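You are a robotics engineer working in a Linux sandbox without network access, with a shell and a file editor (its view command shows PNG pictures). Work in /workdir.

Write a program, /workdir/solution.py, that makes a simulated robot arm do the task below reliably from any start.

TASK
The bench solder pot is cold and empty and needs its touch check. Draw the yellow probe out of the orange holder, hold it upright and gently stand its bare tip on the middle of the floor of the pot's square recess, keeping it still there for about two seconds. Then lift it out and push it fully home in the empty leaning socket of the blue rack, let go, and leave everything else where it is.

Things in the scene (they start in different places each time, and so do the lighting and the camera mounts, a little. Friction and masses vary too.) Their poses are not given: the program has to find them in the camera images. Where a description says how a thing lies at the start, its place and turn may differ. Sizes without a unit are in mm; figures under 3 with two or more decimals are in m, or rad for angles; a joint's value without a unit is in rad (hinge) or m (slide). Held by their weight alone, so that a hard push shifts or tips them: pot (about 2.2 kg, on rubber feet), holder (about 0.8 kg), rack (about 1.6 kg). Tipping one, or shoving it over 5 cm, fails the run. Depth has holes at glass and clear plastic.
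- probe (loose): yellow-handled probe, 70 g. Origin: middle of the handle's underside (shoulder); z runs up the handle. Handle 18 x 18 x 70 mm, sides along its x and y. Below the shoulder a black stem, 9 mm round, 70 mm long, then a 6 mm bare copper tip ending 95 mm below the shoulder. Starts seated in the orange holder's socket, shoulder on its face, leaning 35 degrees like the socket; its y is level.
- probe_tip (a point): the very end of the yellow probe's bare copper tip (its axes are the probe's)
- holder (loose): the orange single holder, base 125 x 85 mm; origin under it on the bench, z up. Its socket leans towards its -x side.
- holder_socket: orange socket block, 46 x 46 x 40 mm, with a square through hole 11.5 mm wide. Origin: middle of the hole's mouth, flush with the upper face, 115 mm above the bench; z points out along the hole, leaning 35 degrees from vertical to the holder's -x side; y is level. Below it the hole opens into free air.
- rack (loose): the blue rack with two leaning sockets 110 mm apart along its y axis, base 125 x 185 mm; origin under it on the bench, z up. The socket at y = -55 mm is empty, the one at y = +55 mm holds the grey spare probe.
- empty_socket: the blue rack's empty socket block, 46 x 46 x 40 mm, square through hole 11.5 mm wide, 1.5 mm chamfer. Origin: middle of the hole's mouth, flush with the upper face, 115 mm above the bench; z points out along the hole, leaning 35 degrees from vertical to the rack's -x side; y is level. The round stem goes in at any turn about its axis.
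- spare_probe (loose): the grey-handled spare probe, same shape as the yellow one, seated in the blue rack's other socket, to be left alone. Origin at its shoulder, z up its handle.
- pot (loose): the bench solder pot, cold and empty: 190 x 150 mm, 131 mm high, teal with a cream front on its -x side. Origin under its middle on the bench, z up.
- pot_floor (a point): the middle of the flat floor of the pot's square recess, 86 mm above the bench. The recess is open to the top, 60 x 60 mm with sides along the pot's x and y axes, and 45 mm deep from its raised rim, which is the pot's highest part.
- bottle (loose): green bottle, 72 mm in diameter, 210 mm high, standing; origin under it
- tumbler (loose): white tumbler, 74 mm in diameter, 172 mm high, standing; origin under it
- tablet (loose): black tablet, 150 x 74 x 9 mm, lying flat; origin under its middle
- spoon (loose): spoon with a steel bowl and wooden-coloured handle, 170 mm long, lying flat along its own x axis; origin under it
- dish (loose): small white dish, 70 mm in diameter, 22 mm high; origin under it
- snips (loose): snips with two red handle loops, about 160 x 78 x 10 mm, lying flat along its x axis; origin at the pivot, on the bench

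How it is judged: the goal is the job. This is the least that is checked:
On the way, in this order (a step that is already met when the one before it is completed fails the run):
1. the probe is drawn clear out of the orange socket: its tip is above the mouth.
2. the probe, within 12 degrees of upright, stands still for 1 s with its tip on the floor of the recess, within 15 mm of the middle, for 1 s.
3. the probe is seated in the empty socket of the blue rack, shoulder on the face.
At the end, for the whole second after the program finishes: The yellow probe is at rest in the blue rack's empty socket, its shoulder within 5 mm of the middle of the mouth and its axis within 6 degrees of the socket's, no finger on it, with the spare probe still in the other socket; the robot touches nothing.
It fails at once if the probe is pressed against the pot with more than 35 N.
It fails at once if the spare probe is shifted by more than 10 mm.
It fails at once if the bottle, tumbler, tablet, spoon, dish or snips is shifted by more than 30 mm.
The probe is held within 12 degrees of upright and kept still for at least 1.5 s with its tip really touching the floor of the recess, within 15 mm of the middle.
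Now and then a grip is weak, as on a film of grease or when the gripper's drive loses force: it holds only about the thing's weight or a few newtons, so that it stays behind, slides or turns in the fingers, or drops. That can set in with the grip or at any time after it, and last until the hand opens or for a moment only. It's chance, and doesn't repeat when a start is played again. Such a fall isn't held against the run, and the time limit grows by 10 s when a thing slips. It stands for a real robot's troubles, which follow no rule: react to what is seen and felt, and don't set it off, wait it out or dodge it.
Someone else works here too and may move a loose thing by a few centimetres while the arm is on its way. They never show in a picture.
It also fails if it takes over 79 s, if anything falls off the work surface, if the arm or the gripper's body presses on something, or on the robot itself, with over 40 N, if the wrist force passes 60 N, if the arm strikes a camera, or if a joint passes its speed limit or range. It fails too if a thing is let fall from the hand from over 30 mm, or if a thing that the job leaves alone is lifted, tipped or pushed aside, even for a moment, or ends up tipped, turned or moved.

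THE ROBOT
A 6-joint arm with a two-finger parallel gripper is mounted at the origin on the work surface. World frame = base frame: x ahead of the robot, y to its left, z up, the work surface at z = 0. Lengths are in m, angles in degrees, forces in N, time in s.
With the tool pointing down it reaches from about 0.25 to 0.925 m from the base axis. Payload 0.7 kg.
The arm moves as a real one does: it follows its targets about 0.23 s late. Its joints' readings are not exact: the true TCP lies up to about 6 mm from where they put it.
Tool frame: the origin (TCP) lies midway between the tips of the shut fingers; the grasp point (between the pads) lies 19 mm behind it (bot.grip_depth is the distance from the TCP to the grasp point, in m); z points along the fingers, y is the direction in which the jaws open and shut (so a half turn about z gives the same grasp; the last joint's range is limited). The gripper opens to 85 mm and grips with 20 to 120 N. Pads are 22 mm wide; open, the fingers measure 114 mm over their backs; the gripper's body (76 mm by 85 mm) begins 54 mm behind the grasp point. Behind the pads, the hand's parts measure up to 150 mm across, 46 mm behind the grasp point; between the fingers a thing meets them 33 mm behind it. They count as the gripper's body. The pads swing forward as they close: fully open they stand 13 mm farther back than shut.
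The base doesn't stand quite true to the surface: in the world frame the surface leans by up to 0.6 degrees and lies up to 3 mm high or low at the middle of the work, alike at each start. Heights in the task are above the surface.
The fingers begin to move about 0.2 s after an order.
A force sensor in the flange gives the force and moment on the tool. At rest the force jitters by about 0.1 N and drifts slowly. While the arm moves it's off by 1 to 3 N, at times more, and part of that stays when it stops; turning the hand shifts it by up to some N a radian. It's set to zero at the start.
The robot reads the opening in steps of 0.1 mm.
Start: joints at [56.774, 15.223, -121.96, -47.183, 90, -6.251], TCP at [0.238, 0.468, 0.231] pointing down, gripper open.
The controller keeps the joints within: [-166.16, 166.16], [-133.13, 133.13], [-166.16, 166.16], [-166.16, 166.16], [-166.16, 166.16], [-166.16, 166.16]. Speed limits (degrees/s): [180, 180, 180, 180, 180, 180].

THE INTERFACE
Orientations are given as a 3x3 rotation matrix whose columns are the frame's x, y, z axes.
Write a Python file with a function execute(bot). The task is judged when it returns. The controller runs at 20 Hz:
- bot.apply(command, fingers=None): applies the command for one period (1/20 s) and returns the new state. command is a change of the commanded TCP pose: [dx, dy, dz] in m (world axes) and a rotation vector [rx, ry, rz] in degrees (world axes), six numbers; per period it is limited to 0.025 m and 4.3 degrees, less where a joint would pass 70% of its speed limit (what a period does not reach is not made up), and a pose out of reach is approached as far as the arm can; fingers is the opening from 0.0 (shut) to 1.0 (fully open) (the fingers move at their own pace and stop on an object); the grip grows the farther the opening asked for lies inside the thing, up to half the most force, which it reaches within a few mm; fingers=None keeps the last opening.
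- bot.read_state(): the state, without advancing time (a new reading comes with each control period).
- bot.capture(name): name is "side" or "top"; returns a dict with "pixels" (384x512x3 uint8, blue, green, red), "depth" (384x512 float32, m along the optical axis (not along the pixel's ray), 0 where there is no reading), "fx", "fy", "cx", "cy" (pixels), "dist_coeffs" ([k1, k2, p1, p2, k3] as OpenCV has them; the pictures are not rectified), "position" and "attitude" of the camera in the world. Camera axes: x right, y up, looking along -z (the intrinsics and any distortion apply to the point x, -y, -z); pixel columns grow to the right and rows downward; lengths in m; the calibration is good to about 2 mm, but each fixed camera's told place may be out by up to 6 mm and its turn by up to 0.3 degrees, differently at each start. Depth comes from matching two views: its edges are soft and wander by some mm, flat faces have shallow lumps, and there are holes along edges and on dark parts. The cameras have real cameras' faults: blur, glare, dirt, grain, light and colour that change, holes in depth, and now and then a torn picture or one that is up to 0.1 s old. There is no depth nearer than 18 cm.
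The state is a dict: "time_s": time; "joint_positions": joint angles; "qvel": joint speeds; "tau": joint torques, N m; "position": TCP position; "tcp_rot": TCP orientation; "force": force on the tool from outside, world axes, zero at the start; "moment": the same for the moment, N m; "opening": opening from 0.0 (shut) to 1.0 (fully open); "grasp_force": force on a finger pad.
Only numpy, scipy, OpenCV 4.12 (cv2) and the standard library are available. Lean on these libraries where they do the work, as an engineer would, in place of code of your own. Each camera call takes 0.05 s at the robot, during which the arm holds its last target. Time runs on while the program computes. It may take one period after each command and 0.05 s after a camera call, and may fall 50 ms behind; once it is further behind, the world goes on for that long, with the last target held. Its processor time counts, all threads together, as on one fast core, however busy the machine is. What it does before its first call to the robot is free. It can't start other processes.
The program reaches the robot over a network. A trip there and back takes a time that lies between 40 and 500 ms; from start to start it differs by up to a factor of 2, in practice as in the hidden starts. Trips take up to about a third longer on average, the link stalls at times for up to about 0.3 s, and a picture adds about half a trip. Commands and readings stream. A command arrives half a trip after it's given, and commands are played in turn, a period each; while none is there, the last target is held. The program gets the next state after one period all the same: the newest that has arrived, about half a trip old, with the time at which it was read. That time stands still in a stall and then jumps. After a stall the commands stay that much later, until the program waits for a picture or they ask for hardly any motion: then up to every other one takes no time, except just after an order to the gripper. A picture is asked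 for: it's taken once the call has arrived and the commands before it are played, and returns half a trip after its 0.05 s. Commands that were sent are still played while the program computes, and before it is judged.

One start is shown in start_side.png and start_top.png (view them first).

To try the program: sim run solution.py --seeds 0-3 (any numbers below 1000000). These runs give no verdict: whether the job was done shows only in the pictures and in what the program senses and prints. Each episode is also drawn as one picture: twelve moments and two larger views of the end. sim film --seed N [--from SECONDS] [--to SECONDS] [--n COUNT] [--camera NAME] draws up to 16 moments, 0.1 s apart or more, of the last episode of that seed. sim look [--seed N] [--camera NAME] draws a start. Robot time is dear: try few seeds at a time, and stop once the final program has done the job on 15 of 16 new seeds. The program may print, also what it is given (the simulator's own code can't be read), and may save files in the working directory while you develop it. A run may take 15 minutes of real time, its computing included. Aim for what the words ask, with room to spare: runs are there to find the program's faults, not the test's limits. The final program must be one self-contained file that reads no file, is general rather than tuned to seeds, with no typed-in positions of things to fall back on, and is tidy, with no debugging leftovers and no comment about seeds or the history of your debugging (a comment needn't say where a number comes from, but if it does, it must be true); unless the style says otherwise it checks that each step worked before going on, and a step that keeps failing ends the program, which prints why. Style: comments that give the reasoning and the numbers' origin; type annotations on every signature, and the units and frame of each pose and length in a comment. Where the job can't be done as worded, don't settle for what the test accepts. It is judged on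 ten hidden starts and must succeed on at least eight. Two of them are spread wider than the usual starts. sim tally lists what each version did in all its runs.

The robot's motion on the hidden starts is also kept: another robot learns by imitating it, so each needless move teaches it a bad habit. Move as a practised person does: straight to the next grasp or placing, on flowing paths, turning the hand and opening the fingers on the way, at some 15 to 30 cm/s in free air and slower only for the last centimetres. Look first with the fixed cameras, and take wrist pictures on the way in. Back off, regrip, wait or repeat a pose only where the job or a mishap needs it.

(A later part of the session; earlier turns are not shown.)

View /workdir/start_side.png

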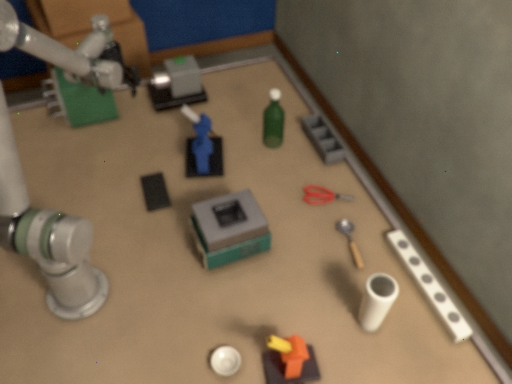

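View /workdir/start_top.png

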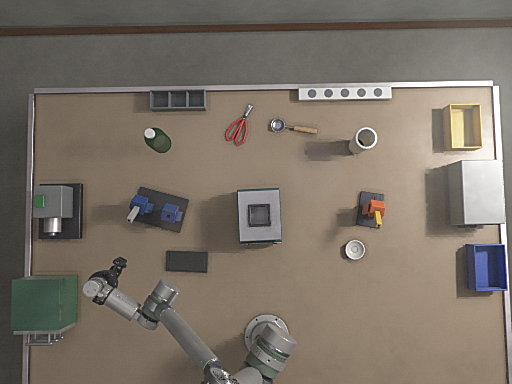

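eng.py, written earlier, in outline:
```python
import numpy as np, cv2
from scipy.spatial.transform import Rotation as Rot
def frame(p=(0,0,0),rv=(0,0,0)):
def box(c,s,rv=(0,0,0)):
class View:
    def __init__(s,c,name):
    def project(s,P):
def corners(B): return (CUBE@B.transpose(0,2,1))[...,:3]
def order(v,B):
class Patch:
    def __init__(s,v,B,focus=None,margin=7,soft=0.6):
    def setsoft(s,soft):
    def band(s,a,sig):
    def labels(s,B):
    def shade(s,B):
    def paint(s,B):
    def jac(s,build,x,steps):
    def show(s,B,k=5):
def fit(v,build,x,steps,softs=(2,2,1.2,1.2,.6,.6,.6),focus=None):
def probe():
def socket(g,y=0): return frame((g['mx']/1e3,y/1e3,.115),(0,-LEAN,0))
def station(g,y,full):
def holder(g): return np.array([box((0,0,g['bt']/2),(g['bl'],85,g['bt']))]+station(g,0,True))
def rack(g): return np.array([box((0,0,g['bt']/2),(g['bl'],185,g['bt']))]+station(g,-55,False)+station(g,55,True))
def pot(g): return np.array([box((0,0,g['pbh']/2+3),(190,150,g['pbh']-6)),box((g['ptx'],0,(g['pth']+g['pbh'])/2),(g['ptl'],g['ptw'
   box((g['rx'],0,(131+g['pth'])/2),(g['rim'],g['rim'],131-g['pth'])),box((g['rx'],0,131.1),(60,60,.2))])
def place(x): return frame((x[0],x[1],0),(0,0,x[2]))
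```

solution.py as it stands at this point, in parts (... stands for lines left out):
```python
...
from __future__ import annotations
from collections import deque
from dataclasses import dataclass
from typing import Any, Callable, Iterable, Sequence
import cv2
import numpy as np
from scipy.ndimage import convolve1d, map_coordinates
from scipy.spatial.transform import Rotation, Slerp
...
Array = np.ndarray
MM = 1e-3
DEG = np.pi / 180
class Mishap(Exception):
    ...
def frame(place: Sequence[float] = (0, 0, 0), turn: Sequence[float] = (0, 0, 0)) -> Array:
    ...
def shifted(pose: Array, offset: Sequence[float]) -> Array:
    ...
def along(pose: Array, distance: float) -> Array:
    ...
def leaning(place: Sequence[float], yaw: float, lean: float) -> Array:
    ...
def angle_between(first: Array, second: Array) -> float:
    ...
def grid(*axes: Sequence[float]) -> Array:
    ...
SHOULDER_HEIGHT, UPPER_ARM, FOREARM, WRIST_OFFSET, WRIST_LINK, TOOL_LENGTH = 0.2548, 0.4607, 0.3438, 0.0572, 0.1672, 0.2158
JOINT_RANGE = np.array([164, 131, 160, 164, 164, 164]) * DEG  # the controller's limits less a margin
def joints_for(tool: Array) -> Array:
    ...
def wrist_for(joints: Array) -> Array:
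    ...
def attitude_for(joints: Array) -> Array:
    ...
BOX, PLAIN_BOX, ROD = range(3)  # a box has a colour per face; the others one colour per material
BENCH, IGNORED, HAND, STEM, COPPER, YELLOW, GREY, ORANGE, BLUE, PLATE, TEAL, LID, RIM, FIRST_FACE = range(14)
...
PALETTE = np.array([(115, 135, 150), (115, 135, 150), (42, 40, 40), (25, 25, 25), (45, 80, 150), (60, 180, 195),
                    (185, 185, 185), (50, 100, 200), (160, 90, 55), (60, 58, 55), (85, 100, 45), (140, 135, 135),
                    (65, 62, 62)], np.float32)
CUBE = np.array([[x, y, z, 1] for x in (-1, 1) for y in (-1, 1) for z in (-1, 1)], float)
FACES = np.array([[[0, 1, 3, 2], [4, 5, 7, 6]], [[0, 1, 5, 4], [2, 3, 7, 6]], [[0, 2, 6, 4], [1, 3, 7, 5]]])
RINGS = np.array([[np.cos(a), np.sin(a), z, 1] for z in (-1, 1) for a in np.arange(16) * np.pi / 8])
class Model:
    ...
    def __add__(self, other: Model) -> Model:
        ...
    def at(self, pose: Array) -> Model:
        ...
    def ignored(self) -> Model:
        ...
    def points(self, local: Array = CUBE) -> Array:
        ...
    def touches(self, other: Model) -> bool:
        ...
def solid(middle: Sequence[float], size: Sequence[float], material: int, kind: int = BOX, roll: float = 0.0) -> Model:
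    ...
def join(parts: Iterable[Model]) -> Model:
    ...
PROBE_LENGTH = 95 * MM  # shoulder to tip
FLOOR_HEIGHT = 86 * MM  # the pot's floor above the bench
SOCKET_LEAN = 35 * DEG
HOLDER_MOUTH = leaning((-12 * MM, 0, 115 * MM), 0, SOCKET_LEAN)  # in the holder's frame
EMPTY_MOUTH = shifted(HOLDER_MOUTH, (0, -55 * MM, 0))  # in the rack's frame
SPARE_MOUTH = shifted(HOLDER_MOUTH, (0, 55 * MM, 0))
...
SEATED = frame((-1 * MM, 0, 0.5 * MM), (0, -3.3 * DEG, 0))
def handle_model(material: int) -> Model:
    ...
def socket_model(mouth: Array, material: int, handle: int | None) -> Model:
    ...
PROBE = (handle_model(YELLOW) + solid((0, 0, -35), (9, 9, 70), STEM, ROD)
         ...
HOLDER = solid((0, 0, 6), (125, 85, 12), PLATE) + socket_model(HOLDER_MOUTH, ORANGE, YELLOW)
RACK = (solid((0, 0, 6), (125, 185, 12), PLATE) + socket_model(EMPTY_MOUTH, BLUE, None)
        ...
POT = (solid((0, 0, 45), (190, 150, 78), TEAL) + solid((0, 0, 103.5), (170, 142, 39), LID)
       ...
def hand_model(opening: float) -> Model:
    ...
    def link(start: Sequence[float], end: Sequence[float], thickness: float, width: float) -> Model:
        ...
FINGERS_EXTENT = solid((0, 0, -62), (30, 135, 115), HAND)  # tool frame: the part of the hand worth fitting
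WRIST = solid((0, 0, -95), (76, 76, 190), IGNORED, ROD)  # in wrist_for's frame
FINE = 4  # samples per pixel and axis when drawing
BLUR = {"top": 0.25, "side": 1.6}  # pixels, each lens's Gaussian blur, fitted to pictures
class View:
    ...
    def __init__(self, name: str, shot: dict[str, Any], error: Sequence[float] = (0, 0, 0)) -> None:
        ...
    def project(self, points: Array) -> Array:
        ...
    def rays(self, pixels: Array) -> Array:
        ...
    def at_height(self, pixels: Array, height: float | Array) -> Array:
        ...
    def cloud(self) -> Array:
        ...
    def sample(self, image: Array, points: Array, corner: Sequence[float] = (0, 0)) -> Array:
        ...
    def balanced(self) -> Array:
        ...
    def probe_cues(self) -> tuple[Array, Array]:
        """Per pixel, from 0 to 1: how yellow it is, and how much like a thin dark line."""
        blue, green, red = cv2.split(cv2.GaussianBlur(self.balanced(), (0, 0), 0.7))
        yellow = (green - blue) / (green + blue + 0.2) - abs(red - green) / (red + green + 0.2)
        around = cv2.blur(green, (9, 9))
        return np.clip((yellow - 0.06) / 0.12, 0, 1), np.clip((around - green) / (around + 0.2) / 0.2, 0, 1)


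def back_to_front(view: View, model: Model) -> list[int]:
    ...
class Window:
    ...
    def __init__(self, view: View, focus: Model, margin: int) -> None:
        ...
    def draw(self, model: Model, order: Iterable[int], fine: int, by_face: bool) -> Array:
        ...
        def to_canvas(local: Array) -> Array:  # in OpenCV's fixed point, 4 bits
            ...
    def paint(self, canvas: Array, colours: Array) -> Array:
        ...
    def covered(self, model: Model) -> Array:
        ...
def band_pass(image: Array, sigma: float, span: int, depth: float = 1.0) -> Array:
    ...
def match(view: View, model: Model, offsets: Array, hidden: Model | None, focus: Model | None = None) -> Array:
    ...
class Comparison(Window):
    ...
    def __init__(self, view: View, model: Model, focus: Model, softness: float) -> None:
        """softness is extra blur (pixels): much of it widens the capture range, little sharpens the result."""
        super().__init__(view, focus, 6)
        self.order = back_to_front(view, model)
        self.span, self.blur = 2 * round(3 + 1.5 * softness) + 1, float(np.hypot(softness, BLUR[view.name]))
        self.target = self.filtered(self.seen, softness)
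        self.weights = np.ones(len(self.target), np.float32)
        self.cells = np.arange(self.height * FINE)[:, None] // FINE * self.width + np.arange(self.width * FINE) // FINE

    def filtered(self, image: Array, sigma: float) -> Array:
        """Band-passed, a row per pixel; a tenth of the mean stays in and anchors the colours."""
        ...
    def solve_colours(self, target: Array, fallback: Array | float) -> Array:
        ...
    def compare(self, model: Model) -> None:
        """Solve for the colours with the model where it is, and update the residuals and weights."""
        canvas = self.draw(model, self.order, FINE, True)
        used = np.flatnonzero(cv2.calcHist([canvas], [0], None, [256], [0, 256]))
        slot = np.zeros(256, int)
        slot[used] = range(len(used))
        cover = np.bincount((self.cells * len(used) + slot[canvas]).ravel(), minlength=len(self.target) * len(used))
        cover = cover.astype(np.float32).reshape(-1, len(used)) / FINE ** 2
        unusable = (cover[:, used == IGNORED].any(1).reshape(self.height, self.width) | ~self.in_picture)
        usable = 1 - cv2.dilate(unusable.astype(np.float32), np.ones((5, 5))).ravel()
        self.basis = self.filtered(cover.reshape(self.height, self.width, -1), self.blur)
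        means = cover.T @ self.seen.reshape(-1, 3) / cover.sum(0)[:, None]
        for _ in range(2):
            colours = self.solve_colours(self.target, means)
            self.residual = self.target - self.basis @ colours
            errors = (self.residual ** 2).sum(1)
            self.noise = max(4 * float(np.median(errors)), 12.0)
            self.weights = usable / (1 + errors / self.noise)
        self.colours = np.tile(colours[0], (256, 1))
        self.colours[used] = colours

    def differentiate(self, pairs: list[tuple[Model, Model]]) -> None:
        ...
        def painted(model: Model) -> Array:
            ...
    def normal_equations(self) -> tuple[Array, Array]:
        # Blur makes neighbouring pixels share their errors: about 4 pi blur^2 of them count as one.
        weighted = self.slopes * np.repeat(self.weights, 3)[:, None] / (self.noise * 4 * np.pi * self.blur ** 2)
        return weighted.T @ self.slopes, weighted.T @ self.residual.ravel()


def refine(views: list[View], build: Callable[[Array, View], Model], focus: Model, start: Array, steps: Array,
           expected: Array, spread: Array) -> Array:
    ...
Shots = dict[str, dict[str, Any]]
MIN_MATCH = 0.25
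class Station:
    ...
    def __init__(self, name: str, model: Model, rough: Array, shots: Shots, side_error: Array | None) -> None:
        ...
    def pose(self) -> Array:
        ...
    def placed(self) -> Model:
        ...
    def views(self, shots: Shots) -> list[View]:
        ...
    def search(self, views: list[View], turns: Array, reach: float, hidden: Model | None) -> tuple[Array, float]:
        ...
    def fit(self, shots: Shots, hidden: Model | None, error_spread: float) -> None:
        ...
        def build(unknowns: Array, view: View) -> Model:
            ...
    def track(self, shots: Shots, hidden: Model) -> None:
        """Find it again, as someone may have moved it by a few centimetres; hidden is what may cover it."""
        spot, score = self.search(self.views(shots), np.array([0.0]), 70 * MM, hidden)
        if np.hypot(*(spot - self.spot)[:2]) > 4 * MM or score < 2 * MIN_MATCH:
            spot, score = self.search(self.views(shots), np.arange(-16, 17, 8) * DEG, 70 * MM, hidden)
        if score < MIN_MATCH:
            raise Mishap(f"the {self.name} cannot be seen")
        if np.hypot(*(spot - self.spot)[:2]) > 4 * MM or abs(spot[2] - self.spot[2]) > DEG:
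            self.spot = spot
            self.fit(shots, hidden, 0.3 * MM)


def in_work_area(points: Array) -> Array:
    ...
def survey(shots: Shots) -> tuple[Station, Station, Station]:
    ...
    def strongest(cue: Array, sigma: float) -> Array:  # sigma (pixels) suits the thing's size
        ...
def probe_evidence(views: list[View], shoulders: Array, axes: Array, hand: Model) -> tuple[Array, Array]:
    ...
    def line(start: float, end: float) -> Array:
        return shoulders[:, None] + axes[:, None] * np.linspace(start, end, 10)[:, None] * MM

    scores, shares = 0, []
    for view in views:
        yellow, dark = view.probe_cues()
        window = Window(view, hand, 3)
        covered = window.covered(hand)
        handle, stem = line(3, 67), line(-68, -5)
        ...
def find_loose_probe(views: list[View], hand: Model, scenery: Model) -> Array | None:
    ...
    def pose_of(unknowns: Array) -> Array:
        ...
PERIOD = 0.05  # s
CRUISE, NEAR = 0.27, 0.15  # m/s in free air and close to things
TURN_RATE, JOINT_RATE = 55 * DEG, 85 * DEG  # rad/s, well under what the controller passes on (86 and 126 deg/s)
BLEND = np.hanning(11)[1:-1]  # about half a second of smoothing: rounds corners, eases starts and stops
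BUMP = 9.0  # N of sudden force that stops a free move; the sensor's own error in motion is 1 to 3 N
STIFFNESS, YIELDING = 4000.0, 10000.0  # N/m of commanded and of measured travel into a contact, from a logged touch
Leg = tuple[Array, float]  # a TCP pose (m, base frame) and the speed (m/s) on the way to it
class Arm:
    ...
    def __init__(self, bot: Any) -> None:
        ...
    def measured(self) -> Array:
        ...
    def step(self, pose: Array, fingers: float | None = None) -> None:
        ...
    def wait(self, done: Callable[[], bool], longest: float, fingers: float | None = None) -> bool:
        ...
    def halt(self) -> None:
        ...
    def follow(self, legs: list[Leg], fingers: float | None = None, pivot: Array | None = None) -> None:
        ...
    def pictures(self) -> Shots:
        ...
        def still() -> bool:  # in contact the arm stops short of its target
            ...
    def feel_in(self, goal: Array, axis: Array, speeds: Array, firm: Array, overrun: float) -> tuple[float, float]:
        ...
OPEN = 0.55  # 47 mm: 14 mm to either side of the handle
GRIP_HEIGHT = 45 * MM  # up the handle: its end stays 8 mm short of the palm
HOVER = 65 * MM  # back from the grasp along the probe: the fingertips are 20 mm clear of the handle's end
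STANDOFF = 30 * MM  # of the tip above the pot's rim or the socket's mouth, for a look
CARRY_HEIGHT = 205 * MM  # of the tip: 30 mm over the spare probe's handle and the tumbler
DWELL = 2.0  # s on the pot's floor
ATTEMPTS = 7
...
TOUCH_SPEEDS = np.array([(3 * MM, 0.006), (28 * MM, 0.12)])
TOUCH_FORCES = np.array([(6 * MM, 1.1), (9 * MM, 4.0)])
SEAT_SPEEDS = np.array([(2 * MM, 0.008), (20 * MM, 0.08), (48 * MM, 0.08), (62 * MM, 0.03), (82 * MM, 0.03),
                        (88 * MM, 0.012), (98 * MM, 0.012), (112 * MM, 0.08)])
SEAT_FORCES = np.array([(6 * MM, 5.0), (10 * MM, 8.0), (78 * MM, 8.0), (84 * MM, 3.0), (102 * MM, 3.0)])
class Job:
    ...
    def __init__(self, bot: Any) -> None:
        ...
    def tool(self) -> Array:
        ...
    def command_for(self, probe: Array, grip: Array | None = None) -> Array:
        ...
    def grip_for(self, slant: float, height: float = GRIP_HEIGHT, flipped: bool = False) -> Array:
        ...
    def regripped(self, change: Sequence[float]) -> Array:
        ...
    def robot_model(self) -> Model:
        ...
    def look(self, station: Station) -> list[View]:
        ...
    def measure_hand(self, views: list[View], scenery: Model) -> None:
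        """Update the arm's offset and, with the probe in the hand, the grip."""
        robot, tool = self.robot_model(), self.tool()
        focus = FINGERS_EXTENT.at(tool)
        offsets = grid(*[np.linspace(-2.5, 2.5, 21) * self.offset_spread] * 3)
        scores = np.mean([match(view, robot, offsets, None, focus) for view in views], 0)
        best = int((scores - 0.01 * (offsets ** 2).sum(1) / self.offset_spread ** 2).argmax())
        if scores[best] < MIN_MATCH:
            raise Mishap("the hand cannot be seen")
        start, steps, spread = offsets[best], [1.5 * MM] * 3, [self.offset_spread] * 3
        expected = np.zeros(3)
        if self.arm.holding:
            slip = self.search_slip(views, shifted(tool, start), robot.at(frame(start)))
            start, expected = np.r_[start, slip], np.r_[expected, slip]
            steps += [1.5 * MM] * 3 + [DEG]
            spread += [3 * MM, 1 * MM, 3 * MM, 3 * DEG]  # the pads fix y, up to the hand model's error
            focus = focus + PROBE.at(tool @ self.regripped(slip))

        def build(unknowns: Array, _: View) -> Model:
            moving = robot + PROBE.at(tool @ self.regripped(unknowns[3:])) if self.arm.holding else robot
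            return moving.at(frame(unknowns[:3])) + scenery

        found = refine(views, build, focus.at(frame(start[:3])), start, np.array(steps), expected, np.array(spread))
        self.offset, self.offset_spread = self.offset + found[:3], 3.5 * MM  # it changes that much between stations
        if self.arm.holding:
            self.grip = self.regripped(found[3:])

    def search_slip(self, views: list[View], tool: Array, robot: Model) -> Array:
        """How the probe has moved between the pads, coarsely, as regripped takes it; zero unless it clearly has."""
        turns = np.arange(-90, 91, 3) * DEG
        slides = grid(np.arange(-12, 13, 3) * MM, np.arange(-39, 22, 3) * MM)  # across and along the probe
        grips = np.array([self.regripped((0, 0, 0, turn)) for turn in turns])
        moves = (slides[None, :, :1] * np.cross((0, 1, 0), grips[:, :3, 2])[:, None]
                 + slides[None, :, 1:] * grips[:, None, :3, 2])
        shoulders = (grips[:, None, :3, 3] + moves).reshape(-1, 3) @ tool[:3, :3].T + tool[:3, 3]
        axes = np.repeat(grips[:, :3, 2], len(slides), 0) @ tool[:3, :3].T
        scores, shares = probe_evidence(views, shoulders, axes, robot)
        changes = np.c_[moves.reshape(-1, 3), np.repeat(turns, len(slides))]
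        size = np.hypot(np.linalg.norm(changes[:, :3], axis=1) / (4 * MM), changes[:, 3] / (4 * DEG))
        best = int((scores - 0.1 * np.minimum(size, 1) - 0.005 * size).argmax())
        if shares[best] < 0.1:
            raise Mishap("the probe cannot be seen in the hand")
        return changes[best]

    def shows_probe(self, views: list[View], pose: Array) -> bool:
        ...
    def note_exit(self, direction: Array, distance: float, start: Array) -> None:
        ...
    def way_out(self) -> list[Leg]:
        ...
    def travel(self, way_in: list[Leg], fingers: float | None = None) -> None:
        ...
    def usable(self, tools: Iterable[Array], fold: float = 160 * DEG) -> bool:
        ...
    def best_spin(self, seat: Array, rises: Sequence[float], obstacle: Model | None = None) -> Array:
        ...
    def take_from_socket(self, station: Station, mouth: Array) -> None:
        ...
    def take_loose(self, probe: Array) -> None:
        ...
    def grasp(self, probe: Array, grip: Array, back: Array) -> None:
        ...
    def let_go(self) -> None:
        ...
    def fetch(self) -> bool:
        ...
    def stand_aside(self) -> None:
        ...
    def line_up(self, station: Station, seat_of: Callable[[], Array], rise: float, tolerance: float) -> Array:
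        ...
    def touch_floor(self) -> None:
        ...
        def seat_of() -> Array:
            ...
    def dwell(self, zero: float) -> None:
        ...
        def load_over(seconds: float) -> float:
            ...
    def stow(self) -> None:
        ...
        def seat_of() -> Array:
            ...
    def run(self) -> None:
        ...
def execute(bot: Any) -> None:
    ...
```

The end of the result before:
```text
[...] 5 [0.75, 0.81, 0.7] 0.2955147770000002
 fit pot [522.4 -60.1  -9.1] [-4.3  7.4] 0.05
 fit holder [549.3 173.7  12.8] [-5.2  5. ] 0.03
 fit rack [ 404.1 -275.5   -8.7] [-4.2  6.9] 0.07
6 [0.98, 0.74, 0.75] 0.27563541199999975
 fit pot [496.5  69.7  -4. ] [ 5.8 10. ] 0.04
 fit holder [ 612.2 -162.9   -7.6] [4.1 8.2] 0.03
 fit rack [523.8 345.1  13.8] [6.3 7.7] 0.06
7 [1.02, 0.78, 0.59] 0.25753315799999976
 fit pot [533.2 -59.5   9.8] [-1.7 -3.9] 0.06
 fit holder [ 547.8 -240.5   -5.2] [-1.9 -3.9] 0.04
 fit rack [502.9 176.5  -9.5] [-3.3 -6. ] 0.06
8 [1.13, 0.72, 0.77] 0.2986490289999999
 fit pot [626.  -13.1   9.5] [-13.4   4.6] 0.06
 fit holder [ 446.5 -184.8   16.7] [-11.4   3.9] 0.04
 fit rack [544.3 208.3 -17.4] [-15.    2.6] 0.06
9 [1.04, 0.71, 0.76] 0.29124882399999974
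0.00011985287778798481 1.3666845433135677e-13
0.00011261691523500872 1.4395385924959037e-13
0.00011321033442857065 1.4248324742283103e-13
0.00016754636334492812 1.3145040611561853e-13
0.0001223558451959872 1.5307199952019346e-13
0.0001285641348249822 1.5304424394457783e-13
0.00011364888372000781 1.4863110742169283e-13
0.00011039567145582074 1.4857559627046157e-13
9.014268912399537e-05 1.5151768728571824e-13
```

```bash
cd /workdir; cat > go.sh <<'E'
cat solution.py dbg.py $2 > dev.py; sim run dev.py --seeds $1 2>&1 | grep -v "printed:"
E
cat > vf.py <<'E'
import sys,pickle
from solution import *
from eng import mosaic
ims=[]
for n in sys.argv[1:]:
  L=pickle.load(open(f'data/r{n}.pkl','rb'))
  for i,place,m,T in L['fits']:
    m=Model(*m);sh=L['shots'][i][0]
    for v in (View('top',sh['top']),View('side',sh['side'],sh['side']['position']-place)):
        c=solid((0,0,0),(1,1,1),0).at(along(T,.02));r=38 if v.name=='top' else 62
        w=Window(v,c,r);a=cv2.resize(w.seen,(384,384),interpolation=cv2.INTER_CUBIC);a=255*(a.clip(0,255)/255)**.7
        l=cv2.resize(w.draw(m,back_to_front(v,m),6,True),(384,384),interpolation=cv2.INTER_NEAREST);e=cv2.morphologyEx(l,cv2.MORPH_GRADIENT,np.ones((2,2)))>0
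        a[e]=a[e]*.5+[0,127,0];ims.append(a.astype(np.uint8))
cv2.imwrite('z.png',mosaic(ims,4))
E
bash go.sh 0-2
```

```text
seed 0: ran (72.98 s, 4.57 s of it while the program computed)
  peaks (forces smoothed over 0.04 s; joint_speed as a share of its limit): {'wrist_N': 8.02, 'joint_speed': 0.43}
    0.4 fit pot [671.8 -25.4 -17.4] [-10.   -1.1] 0.04
    0.4 fit holder [404.3 272.4   8.8] [-9.4 -5.6] 0.04
    0.4 fit rack [ 518.7 -185.5  -19.9] [-8.2 -0.3] 0.06
    3.2 hand [5.6 2.3 8. ]  scores [0.78, 0.51, 0.77, 0.73] 0.03
    8.8 fit pot [677.3 -24.9 -16.8] [-10.1  -1. ] 0.04
       slip [ 6.5 -0.   6.9  0. ]
    8.8 hand [ 6.2 -0.8  3.6] ('grip -24.6', array([-3.7, -0.2, 52.2])) scores [0.41, 0.41] 0.14
    12.5 feel left -8.6 lateral [0.4 0.2 0. ]
    13.3 fit pot [677.3 -27.3 -17.3] [-10.1  -1. ] 0.05
       slip [-1.7 -0.   8.3  9. ]
    13.3 hand [ 6.7 -0.7  3.1] ('grip -33.4', array([ 2. , -0.3, 57.1])) scores [0.4, 0.4] 0.14
    At 14.7 s: the probe did not stand upright in the middle.
       slip [-2.8  0.  -5.3 -6. ]
    17.1 hand [ 7.7 -0.4  1.4] ('grip -26.6', array([ 0.3, -0.4, 48.6])) scores [0.47, 0.47] 0.16
    18.4 hand [ 8.2 -0.3  1. ] ('grip -25.9', array([-0.5, -0.5, 47.5])) scores [0.43, 0.43] 0.14
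    21.8 feel left -6.3 lateral [0.4 0.  0. ]
       slip [ 2.7 -0.   9.1  9. ]
    22.6 hand [ 7.5 -0.5  2.1] ('grip -34.4', array([ 2.1, -0.7, 55.1])) scores [0.41, 0.41] 0.13
    At 24.0 s: the probe did not stand upright in the middle.
       slip [-9.8  0.  -4.6 -3. ]
    26.3 hand [ 8.1 -0.8  1.1] ('grip -30.5', array([ 6.3, -0.7, 44.7])) scores [0.49, 0.49] 0.16
    27.6 hand [8.7 0.1 0.7] ('grip -28.8', array([ 3.8, -0.7, 43.5])) scores [0.46, 0.46] 0.15
    30.7 feel left -2.8 lateral [0.3 0.2 0. ]
       slip [11.  -0.  10.6  6. ]
    31.4 hand [8.1 0.3 1.3] ('grip -34.1', array([ 0.6, -0.9, 57.3])) scores [0.43, 0.43] 0.16
    At 32.8 s: the probe did not stand upright in the middle.
       slip [-8.2  0.  -2.  -3. ]
    34.7 hand [8.1 0.  0.5] ('grip -30.2', array([ 5.5, -0.9, 50.1])) scores [0.49, 0.49] 0.14
    35.8 hand [ 8.1 -0.2  0.7] ('grip -28.9', array([ 4. , -1. , 48.8])) scores [0.47, 0.47] 0.13
    39.5 feel left -8.1 lateral [0.3 0.1 0. ]
       slip [ 5.2 -0.   7.4  6. ]
    40.2 hand [7.9 0.2 1.3] ('grip -34.9', array([ 3.5, -1. , 57. ])) scores [0.43, 0.43] 0.13
    At 41.8 s: the probe did not stand upright in the middle.
       slip [-1.5  0.  -2.6 -6. ]
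    43.8 hand [8.9 0.1 0.5] ('grip -27.8', array([ 2.2, -1.1, 52.5])) scores [0.5, 0.5] 0.14
    45.2 hand [ 8.7 -0.   0.3] ('grip -26.5', array([ 0.2, -1.3, 50.2])) scores [0.45, 0.45] 0.15
    49.3 feel left -9.7 lateral [0.4 0.2 0. ]
       slip [ 2.8 -0.   9.1  9. ]
    51.2 hand [ 7.7 -0.2  1.4] ('grip -35.1', array([ 3. , -1.4, 58.4])) scores [0.41, 0.41] 0.14
    At 52.6 s: the probe did not stand upright in the middle.
       slip [-1.5  0.  -2.6 -6. ]
    54.8 hand [ 8.6 -0.1  0.5] ('grip -28.0', array([ 2.2, -1.4, 54.2])) scores [0.51] 0.15
    56.0 hand [ 9.1 -0.3  0.7] ('grip -26.6', array([ 0.8, -1.5, 52.5])) scores [0.45, 0.45] 0.16
    60.3 feel left -11.6 lateral [0.4 0.2 0. ]
       slip [ 3.2 -0.   5.1  6. ]
    60.9 hand [ 7.9 -0.3  1.9] ('grip -31.9', array([ 0. , -1.7, 57. ])) scores [0.42, 0.42] 0.16
    At 62.5 s: the probe did not stand upright in the middle.
       slip [-2.6  0.  -5.4 -6. ]
    64.5 hand [8.4 0.2 0.4] ('grip -26.0', array([-1.3, -1.8, 49.2])) scores [0.47, 0.47] 0.16
    65.9 hand [ 7.9 -0.7  1.5] ('grip -25.5', array([-2. , -1.9, 48.2])) scores [0.42, 0.42] 0.15
    69.3 feel left -6.5 lateral [ 0.4 -0.3  0. ]
       slip [ 4.3 -0.  11.6  9. ]
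    70.0 hand [ 7.2 -0.6  1.9] ('grip -33.9', array([ 0.8, -2.1, 59.2])) scores [0.42, 0.42] 0.16
    At 71.6 s: the probe did not stand upright in the middle.
    Giving up after 7 mishaps; the last one is named above.
    log 748_350 min q3 -152 weak [] 0
seed 1: ran (68.17 s, 4.08 s of it while the program computed)
  peaks (forces smoothed over 0.04 s; joint_speed as a share of its limit): {'wrist_N': 11.45, 'joint_speed': 0.44}
    0.3 fit pot [451.1 125.4  15.7] [  6.1 -16.7] 0.05
    0.3 fit holder [427.3 335.7  -2.7] [  4.1 -20.2] 0.03
    0.3 fit rack [ 573.  -278.1    1.5] [  4.  -15.5] 0.07
    3.4 hand [-3.7  9.5  8.5]  scores [0.74, 0.63, 0.42, 0.7] 0.03
       slip [ 0.5 -0.  15.3  3. ]
    8.4 hand [-4.1  9.3  7.6] ('grip -11.7', array([ 1.4, -0.1, 58.9])) scores [0.35, 0.35] 0.15
    12.4 feel left -10.8 lateral [0.5 0.3 0. ]
       slip [-1.9 -0.   3.8  6. ]
    13.1 hand [-3.5  9.3  7.1] ('grip -17.7', array([ 3.2, -0.2, 60.9])) scores [0.32, 0.32] 0.12
    At 14.7 s: the probe did not stand upright in the middle.
    16.6 fit pot [455.3 127.8  15.7] [  6.1 -16.8] 0.06
       slip [-3.7  0.  -2.1 -3. ]
    16.6 hand [-3.3  8.5  8. ] ('grip -13.9', array([ 6.3, -0.3, 56.8])) scores [0.32, 0.32] 0.13
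    18.0 hand [-3.5  8.3  8. ] ('grip -13.9', array([ 5.9, -0.4, 55.7])) scores [0.35, 0.35] 0.14
    21.5 feel left -7.2 lateral [0.5 0.5 0. ]
       slip [ 3.7 -0.   2.   3. ]
    22.2 hand [-3.5  9.3  7.5] ('grip -16.3', array([ 1. , -0.5, 57.5])) scores [0.36, 0.36] 0.12
    At 23.8 s: the probe did not stand upright in the middle.
    25.9 fit pot [453.2 127.   15.6] [  6.1 -16.8] 0.06
       slip [-2.9  0.   0.7 -3. ]
    25.9 hand [-3.3  9.4  7.6] ('grip -12.5', array([ 2.9, -0.6, 56.1])) scores [0.34, 0.34] 0.15
    29.8 feel left -8.0 lateral [0.5 0.3 0. ]
       slip [-0.6 -0.   6.7  9. ]
    31.7 hand [-3.8  9.6  7. ] ('grip -21.6', array([ 5.2, -0.7, 61.2])) scores [0.34, 0.34] 0.13
    At 32.5 s: the tip does not stay on the pot's floor.
    34.5 fit pot [449.4 125.5  15.8] [  6.  -16.9] 0.06
       slip [ 1.6  0.  -6.5 -9. ]
    34.5 hand [-3.2  8.3  6.9] ('grip -11.5', array([ 1.3, -0.8, 53.9])) scores [0.31, 0.31] 0.14
    36.1 fit pot [449.4 125.6  15.3] [  5.9 -16.9] 0.05
    36.1 hand [-3.6  8.7  7.3] ('grip -11.0', array([ 0.5, -0.9, 52.8])) scores [0.33, 0.33] 0.12
    39.3 feel left -4.9 lateral [0.5 0.4 0. ]
    40.0 fit pot [449.7 125.5  15.3] [  5.9 -16.9] 0.05
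       slip [-2.2 -0.  13.2  6. ]
    40.0 hand [-3.6  9.4  7. ] ('grip -17.1', array([ 5.9, -1. , 63.8])) scores [0.34, 0.34] 0.12
    At 41.4 s: the probe did not stand upright in the middle.
    43.3 fit pot [457.3 128.2  15.5] [  5.8 -17. ] 0.06
       slip [ 4.7  0.  -7.  -6. ]
    43.3 hand [-3.4  9.1  7.5] ('grip -10.6', array([-0.6, -1.1, 56.7])) scores [0.32, 0.32] 0.13
    44.8 hand [-3.6  8.9  7.3] ('grip -10.6', array([-0.8, -1.2, 55.7])) scores [0.32, 0.32] 0.12
    48.4 feel left -7.9 lateral [0.5 0.3 0. ]
       slip [-3.6 -0.   7.7  9. ]
    49.0 hand [-3.7 10.   6.2] ('grip -19.8', array([ 4.5, -1.3, 61. ])) scores [0.33, 0.33] 0.13
    At 50.6 s: the probe did not stand upright in the middle.
       slip [-1.4  0.  -5.8 -6. ]
    52.6 hand [-3.4  8.8  6.4] ('grip -13.1', array([ 3.8, -1.4, 53.6])) scores [0.32, 0.32] 0.12
    54.1 hand [-3.2  8.9  7.1] ('grip -12.7', array([ 3.1, -1.5, 52.4])) scores [0.35, 0.35] 0.13
    57.2 feel left -4.8 lateral [0.5 0.6 0. ]
       slip [ 2.4 -0.   8.7  3. ]
    57.9 hand [-3.5  9.9  6.1] ('grip -15.4', array([ 1.1, -1.6, 60.2])) scores [0.34, 0.34] 0.14
    At 59.5 s: the probe did not stand upright in the middle.
       slip [-0.  0.  0. -3.]
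    61.6 hand [-3.3  9.1  6.8] ('grip -11.2', array([-0. , -1.7, 58.9])) scores [0.34, 0.34] 0.14
    65.0 feel left -4.5 lateral [0.4 0.3 0. ]
    At 66.8 s: the tip does not stay on the pot's floor.
    Giving up after 7 mishaps; the last one is named above.
    log 573_457 min q3 -145 weak [] 0
seed 2: ran (67.83 s, 3.87 s of it while the program computed)
  peaks (forces smoothed over 0.04 s; joint_speed as a share of its limit): {'wrist_N': 9.24, 'joint_speed': 0.31}
    0.3 fit pot [470.1  17.7 -13.7] [-1.4  4.6] 0.05
    0.3 fit holder [587.3 369.  -18.3] [-3.   3.1] 0.03
    0.3 fit rack [ 632.7 -246.   -13.9] [-1.4  7.2] 0.06
    3.5 hand [8.9 1.7 3.9]  scores [0.87, 0.67, 0.76, 0.81] 0.03
       slip [ 0.2 -0.  18.2  0. ]
    8.8 hand [8.2 0.3 4.2] ('grip -10.2', array([ 2.6, -0. , 62.5])) scores [0.4, 0.4] 0.13
    10.0 hand [ 7.9 -0.4  5.1] ('grip -10.3', array([ 2.6, -0.1, 62.4])) scores [0.41, 0.41] 0.14
    14.5 feel left -12.2 lateral [0.6 0.2 0. ]
       slip [-6.7  0.  -0.5 12. ]
    15.1 hand [ 8.6 -0.2  5.4] ('grip -21.8', array([ 8.5, -0.1, 59.1])) scores [0.4, 0.4] 0.13
    At 16.7 s: the probe did not stand upright in the middle.
       slip [-0.  0.  0. -9.]
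    18.9 hand [8.2 0.4 5.3] ('grip -13.2', array([ 7.5, -0.2, 58.5])) scores [0.42, 0.42] 0.15
    20.4 hand [ 8.5 -0.7  5.7] ('grip -12.6', array([ 7.1, -0.2, 58.1])) scores [0.42, 0.42] 0.14
    24.0 feel left -7.4 lateral [0.5 0.2 0. ]
       slip [-0.  0.  0.  9.]
    24.6 hand [8.7 0.2 5.6] ('grip -21.0', array([ 7.2, -0.3, 57.7])) scores [0.41, 0.41] 0.13
    At 26.2 s: the probe did not stand upright in the middle.
       slip [ 0.6 -0.   2.9 -9. ]
    28.2 hand [7.9 0.3 5.1] ('grip -12.6', array([ 6.2, -0.3, 60.1])) scores [0.42, 0.42] 0.14
    29.7 hand [ 8.4 -0.9  5.8] ('grip -11.9', array([ 5.9, -0.3, 59.8])) scores [0.42, 0.42] 0.12
    33.8 feel left -9.0 lateral [0.6 0.2 0. ]
       slip [-2.8  0.   1.1  9. ]
    34.5 hand [8.8 0.  5.9] ('grip -20.9', array([ 8.6, -0.4, 59.4])) scores [0.41, 0.41] 0.13
    At 36.1 s: the probe did not stand upright in the middle.
       slip [ 3.6 -0.   2.3 -9. ]
    38.2 hand [8.1 0.  5.4] ('grip -12.0', array([ 5. , -0.5, 61.7])) scores [0.42, 0.42] 0.13
    39.7 hand [ 8.2 -0.9  5.9] ('grip -11.5', array([ 5. , -0.5, 61.6])) scores [0.42, 0.42] 0.11
    43.8 feel left -10.5 lateral [0.7 0.2 0. ]
       slip [-2.8  0.   1.1  9. ]
    44.4 hand [ 8.7 -0.2  5.8] ('grip -20.5', array([ 7.9, -0.6, 61. ])) scores [0.41, 0.41] 0.12
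    At 46.0 s: the probe did not stand upright in the middle.
    At 46.7 s: bumped into something.
       slip [ 2.9  0.  -0.6 -9. ]
    48.6 hand [7.9 0.4 4.8] ('grip -11.6', array([ 4.1, -0.6, 60.1])) scores [0.42, 0.42] 0.14
    50.1 hand [ 8.3 -0.9  5.4] ('grip -11.0', array([ 4. , -0.7, 59.8])) scores [0.42, 0.42] 0.13
    54.0 feel left -9.3 lateral [0.6 0.2 0. ]
       slip [-5.5  0.   2.3 12. ]
    54.6 hand [8.9 0.  6. ] ('grip -22.4', array([ 9.8, -0.7, 59.4])) scores [0.41, 0.41] 0.12
    At 56.2 s: the probe did not stand upright in the middle.
       slip [ 3.6 -0.   2.2 -9. ]
    58.5 hand [8.6 0.2 5.5] ('grip -12.8', array([ 6.3, -0.8, 61.8])) scores [0.42, 0.42] 0.14
    60.0 hand [ 8.3 -0.6  5.8] ('grip -12.2', array([ 6.2, -0.8, 61.6])) scores [0.42, 0.42] 0.14
    64.2 feel left -10.7 lateral [0.6 0.2 0. ]
       slip [-5.5  0.   2.5 12. ]
    64.9 hand [9.  0.5 5.8] ('grip -23.8', array([12. , -0.9, 61.3])) scores [0.41, 0.41] 0.14
    At 66.5 s: the probe did not stand upright in the middle.
    Giving up after 7 mishaps; the last one is named above.
    log 688_627 min q3 -125 weak [] 0
seed 0 drawn, picture: /workdir/pics/film_16_0.png
seed 1 drawn, picture: /workdir/pics/film_16_1.png
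seed 2 drawn, picture: /workdir/pics/film_16_2.png
3 run
```

```bash
cd /workdir; sed -i "s/for i,place,m,T in L\['fits'\]:/for i,place,m,T in L['fits'][:4]:/" vf.py; python3 vf.py 688_627 573_457
```

View /workdir/z.png

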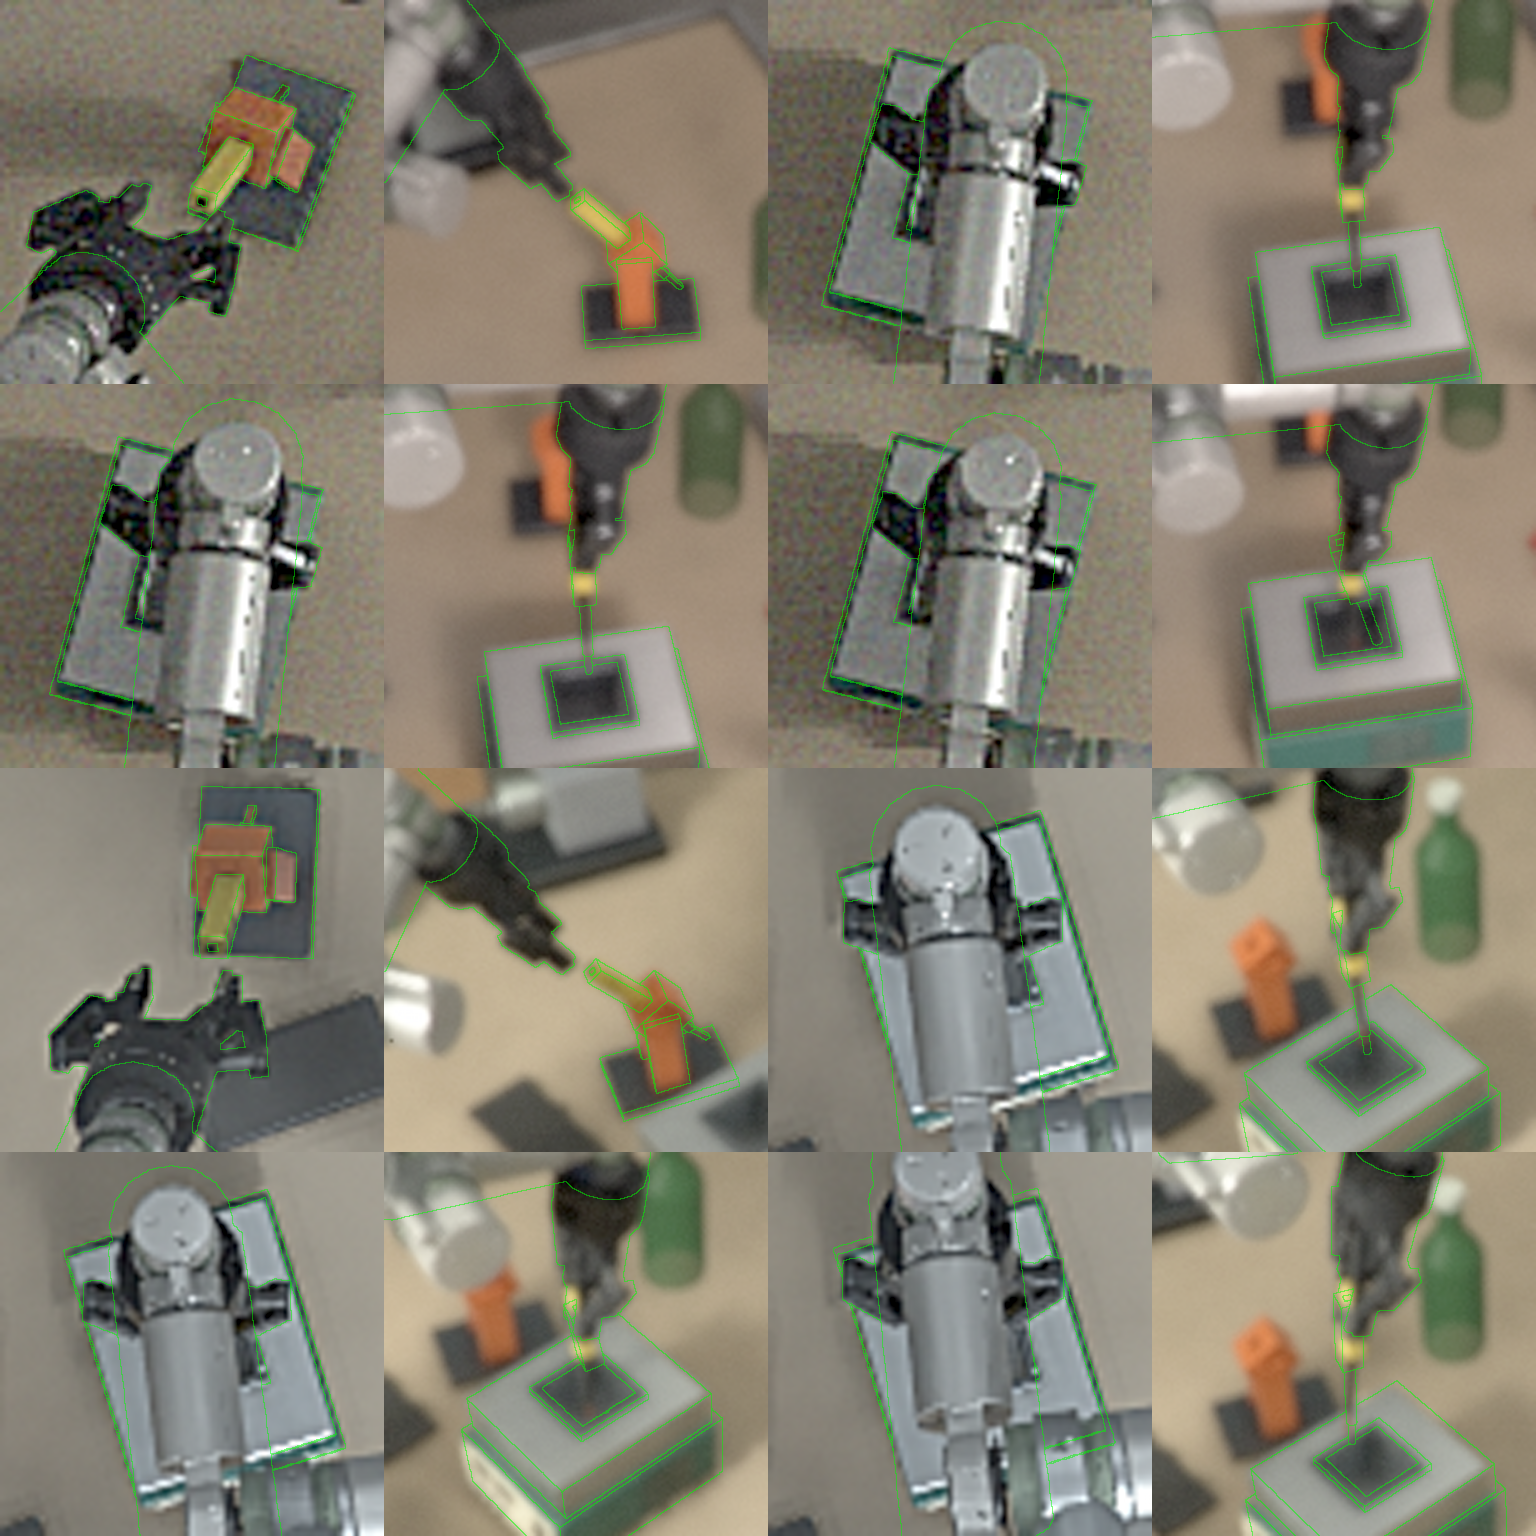

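```bash
cd /workdir; python3 - <<'E'
s=open('solution.py').read()
def R(a,b):
    global s
    assert s.count(a)==1,a
    s=s.replace(a,b)
R('''        self.weights = np.ones(len(self.target), np.float32)
''','''        self.weights = np.ones(len(self.target), np.float32)
        # Box models are never exact, so near a strong edge a part of its contrast counts as noise.
        energy = (band_pass(self.seen, softness, self.span) ** 2).sum(2)
        self.noise = 12 + 0.15 * cv2.GaussianBlur(energy, (0, 0), 2 * self.blur).ravel()
''')
R('''            errors = (self.residual ** 2).sum(1)
            self.noise = max(4 * float(np.median(errors)), 12.0)
            self.weights = usable / (1 + errors / self.noise)
''','''            errors = (self.residual ** 2).sum(1)
            self.weights = usable * WEIGHT_SCALE / (self.noise + 2 * np.median(errors) + errors)
''')
R("/ (self.noise * 4 * np.pi * self.blur ** 2)","/ (WEIGHT_SCALE * 4 * np.pi * self.blur ** 2)")
R('''FINE = 4 ''','''WEIGHT_SCALE = 50.0  # squared grey levels of error at which a pixel has weight 1
FINE = 4 ''')
R('''        around = cv2.blur(green, (9, 9))
''','''        around = cv2.morphologyEx(green, cv2.MORPH_CLOSE, np.ones((7, 7)))
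''')
R("handle, stem = line(3, 67), line(-68, -5)","handle, stem = line(0, 67), line(-75, -14)  # blur spreads the yellow past the shoulder")
R('''        spot, score = self.search(self.views(shots), np.array([0.0]), 70 * MM, hidden)
        if np.hypot(*(spot - self.spot)[:2]) > 4 * MM or score < 2 * MIN_MATCH:
            spot, score = self.search(self.views(shots), np.arange(-16, 17, 8) * DEG, 70 * MM, hidden)
        if score < MIN_MATCH:
            raise Mishap(f"the {self.name} cannot be seen")
        if np.hypot(*(spot - self.spot)[:2]) > 4 * MM or abs(spot[2] - self.spot[2]) > DEG:
            self.spot = spot
            self.fit(shots, hidden, 0.3 * MM)
''','''        before = self.spot
        spot, score = self.search(self.views(shots), np.array([0.0]), 70 * MM, hidden)
        moved = np.hypot(*(spot - before)[:2]) > 8 * MM
        if moved or score < MIN_MATCH:
            spot, score = self.search(self.views(shots), np.arange(-16, 17, 8) * DEG, 70 * MM, hidden)
            if score < MIN_MATCH:
                raise Mishap(f"the {self.name} cannot be seen")
            self.spot = spot
        self.fit(shots, hidden, 0.1 * MM)
        if np.hypot(*(self.spot - before)[:2]) < 1.5 * MM and abs(self.spot[2] - before[2]) < 1.5 * DEG:
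            self.spot = before  # unmoved, and the earlier view of it was clearer
''')
R('''            start, expected = np.r_[start, slip], np.r_[expected, slip]
''','''            start, expected = np.r_[start, slip], np.r_[expected, slip]
''')
R("best = int((scores - 0.1 * np.minimum(size, 1) - 0.005 * size).argmax())","best = int((scores - 0.15 * np.minimum(size, 1) - 0.005 * size).argmax())")
open('solution.py','w').write(s)
E
cat > rep.py <<'E'
import sys,copy
exec(open('solution.py').read()+open('dbg.py').read())
class Bot:
    grip_depth=.0187
    def read_state(s):return s.st
def replay(n,maxn=9,perturb=None,slant=None):
    L=pickle.load(open(f'data/r{n}.pkl','rb'));b=Bot();b.st=L['shots'][0][1];j=Job(b);CUR[0]=j
    j.holder,j.pot,j.rack=j.stations=survey(L['shots'][0][0]);G=None
    for sh,st,off,grip,holding in L['shots'][1:maxn]:
        j.arm.state=st;j.arm.holding=holding;j.arm.pictures=lambda:sh
        LOG['shots'].append((sh,))
        if holding and G is None:G=grip;o=j.offset
        if holding:
            j.grip=G;j.offset=o
            if perturb is not None:j.grip=j.regripped(perturb)
        S=min(j.stations,key=lambda s:np.linalg.norm(s.spot[:2]-st['position'][:2]-(.06*(st['tcp_rot'][0,2]>.1),0)))
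        try:j.look(S)
        except Mishap as m:print(m)
if __name__=='__main__':
    p=eval(sys.argv[1])
    for n in sys.argv[2:]:
        print(n);replay(n,6,None if p is None else np.array(p)*[MM,MM,MM,DEG])
    LOG['fits']=[(i,p,(m.shapes,m.kinds,m.materials),T) for i,p,m,T in LOG['fits']]
    pickle.dump(LOG,open('data/rrep.pkl','wb'))
E
export OMP_NUM_THREADS=1; python3 rep.py None 748_350 688_627 573_457
```

```text
748_350
0.4 fit pot [671.6 -25.3 -17.4] [-9.9 -1.1] 0.04
0.4 fit holder [404.4 272.5   9. ] [-9.5 -4.6] 0.03
0.4 fit rack [ 518.6 -185.6  -19.9] [-7.9 -0.3] 0.06
3.2 fit holder [404.5 272.4   9. ] [-9.5 -4.6] 0.04
3.2 hand [5.6 2.3 7.5]  scores [0.78, 0.51, 0.77, 0.74] 0.03
8.8 fit pot [672.2 -24.6 -16.8] [-9.9 -1.1] 0.05
8.8 hand [ 6.2 -0.8  2.9] ('grip -25.8', array([-1.3, -0. , 44. ])) scores [0.41] 0.13
13.3 fit pot [671.8 -25.  -16.7] [-9.9 -1.1] 0.05
   slip [ 2.5 -0.   9.1  9. ]
13.3 hand [ 6.5 -0.6  4.5] ('grip -33.6', array([ 2. , -0.1, 52.9])) scores [0.4] 0.15
17.1 fit pot [672.5 -23.8 -16.8] [-9.9 -1.1] 0.05
17.1 hand [ 6.8 -0.4  2.7] ('grip -25.8', array([-0.7,  0. , 44.2])) scores [0.48] 0.14
18.4 fit pot [672.2 -24.3 -16.6] [-9.9 -1.1] 0.05
18.4 hand [ 7.5 -0.6  2.7] ('grip -25.9', array([-0.1,  0. , 45.2])) scores [0.42] 0.14
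688_627
0.3 fit pot [470.2  17.5 -13.7] [-1.6  4.8] 0.04
0.3 fit holder [587.3 369.  -18.2] [-3.   3.2] 0.03
0.3 fit rack [ 632.8 -245.9  -13.9] [-1.3  7.3] 0.06
3.5 fit holder [587.3 368.9 -17.9] [-3.1  3.2] 0.04
3.5 hand [9.  2.  3.1]  scores [0.87, 0.67, 0.76, 0.81] 0.03
8.8 fit pot [469.9  16.9 -13.6] [-1.5  4.8] 0.05
   slip [-3.1 -0.  13.   3. ]
8.8 hand [8.3 0.4 4.3] ('grip -11.7', array([ 5. , -0. , 56.7])) scores [0.4] 0.13
10.0 fit pot [470.   16.9 -13.5] [-1.5  4.8] 0.05
   slip [-6.1 -0.  13.7  3. ]
10.0 hand [8.2 0.1 4.9] ('grip -13.2', array([ 8.3, -0.1, 56.6])) scores [0.4] 0.14
15.1 fit pot [469.8  17.  -13.7] [-1.5  4.8] 0.05
   slip [-2.7 -0.  10.5  9. ]
15.1 hand [ 8.8 -0.   4.4] ('grip -19.2', array([ 5.9, -0.1, 53.5])) scores [0.4] 0.14
18.9 fit pot [470.2  16.7 -13.4] [-1.5  4.8] 0.05
   slip [-3.8 -0.  10.1  3. ]
18.9 hand [8.4 0.5 4.3] ('grip -12.1', array([ 5. , -0.1, 53.2])) scores [0.42] 0.15
573_457
0.3 fit pot [451.6 125.1  15.4] [  6.1 -16.4] 0.05
0.3 fit holder [427.4 335.6  -2.9] [  4.1 -19.9] 0.03
0.3 fit rack [ 573.1 -278.     1.5] [  3.8 -15.7] 0.07
3.4 fit holder [427.1 335.8  -3.6] [  4.1 -19.9] 0.04
3.4 hand [-3.7  9.6  8.1]  scores [0.74, 0.63, 0.42, 0.7] 0.03
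8.4 fit pot [449.3 125.4  15.4] [  6.1 -16.4] 0.06
   slip [-0.9 -0.   9.4  3. ]
8.4 hand [-3.9  9.4  7.1] ('grip -12.0', array([ 2. , -0.1, 53. ])) scores [0.35] 0.13
13.1 fit pot [449.2 125.5  15.3] [  6.1 -16.4] 0.06
   slip [-0.4 -0.   9.5  6. ]
13.1 hand [-3.5  9.4  6.9] ('grip -15.4', array([ 1.5, -0.1, 52.7])) scores [0.34] 0.14
16.6 fit pot [457.  128.1  15.7] [  6.1 -16.4] 0.06
16.6 hand [-3.5  8.5  6.2] ('grip -9.9', array([-0.9,  0.1, 45.3])) scores [0.33, 0.33] 0.13
18.0 fit pot [450.2 125.7  15.8] [  6.1 -16.4] 0.06
   slip [-0.9 -0.   9.4  3. ]
18.0 hand [-3.2  8.3  8.6] ('grip -11.7', array([ 2. , -0.1, 52.8])) scores [0.36] 0.14
```

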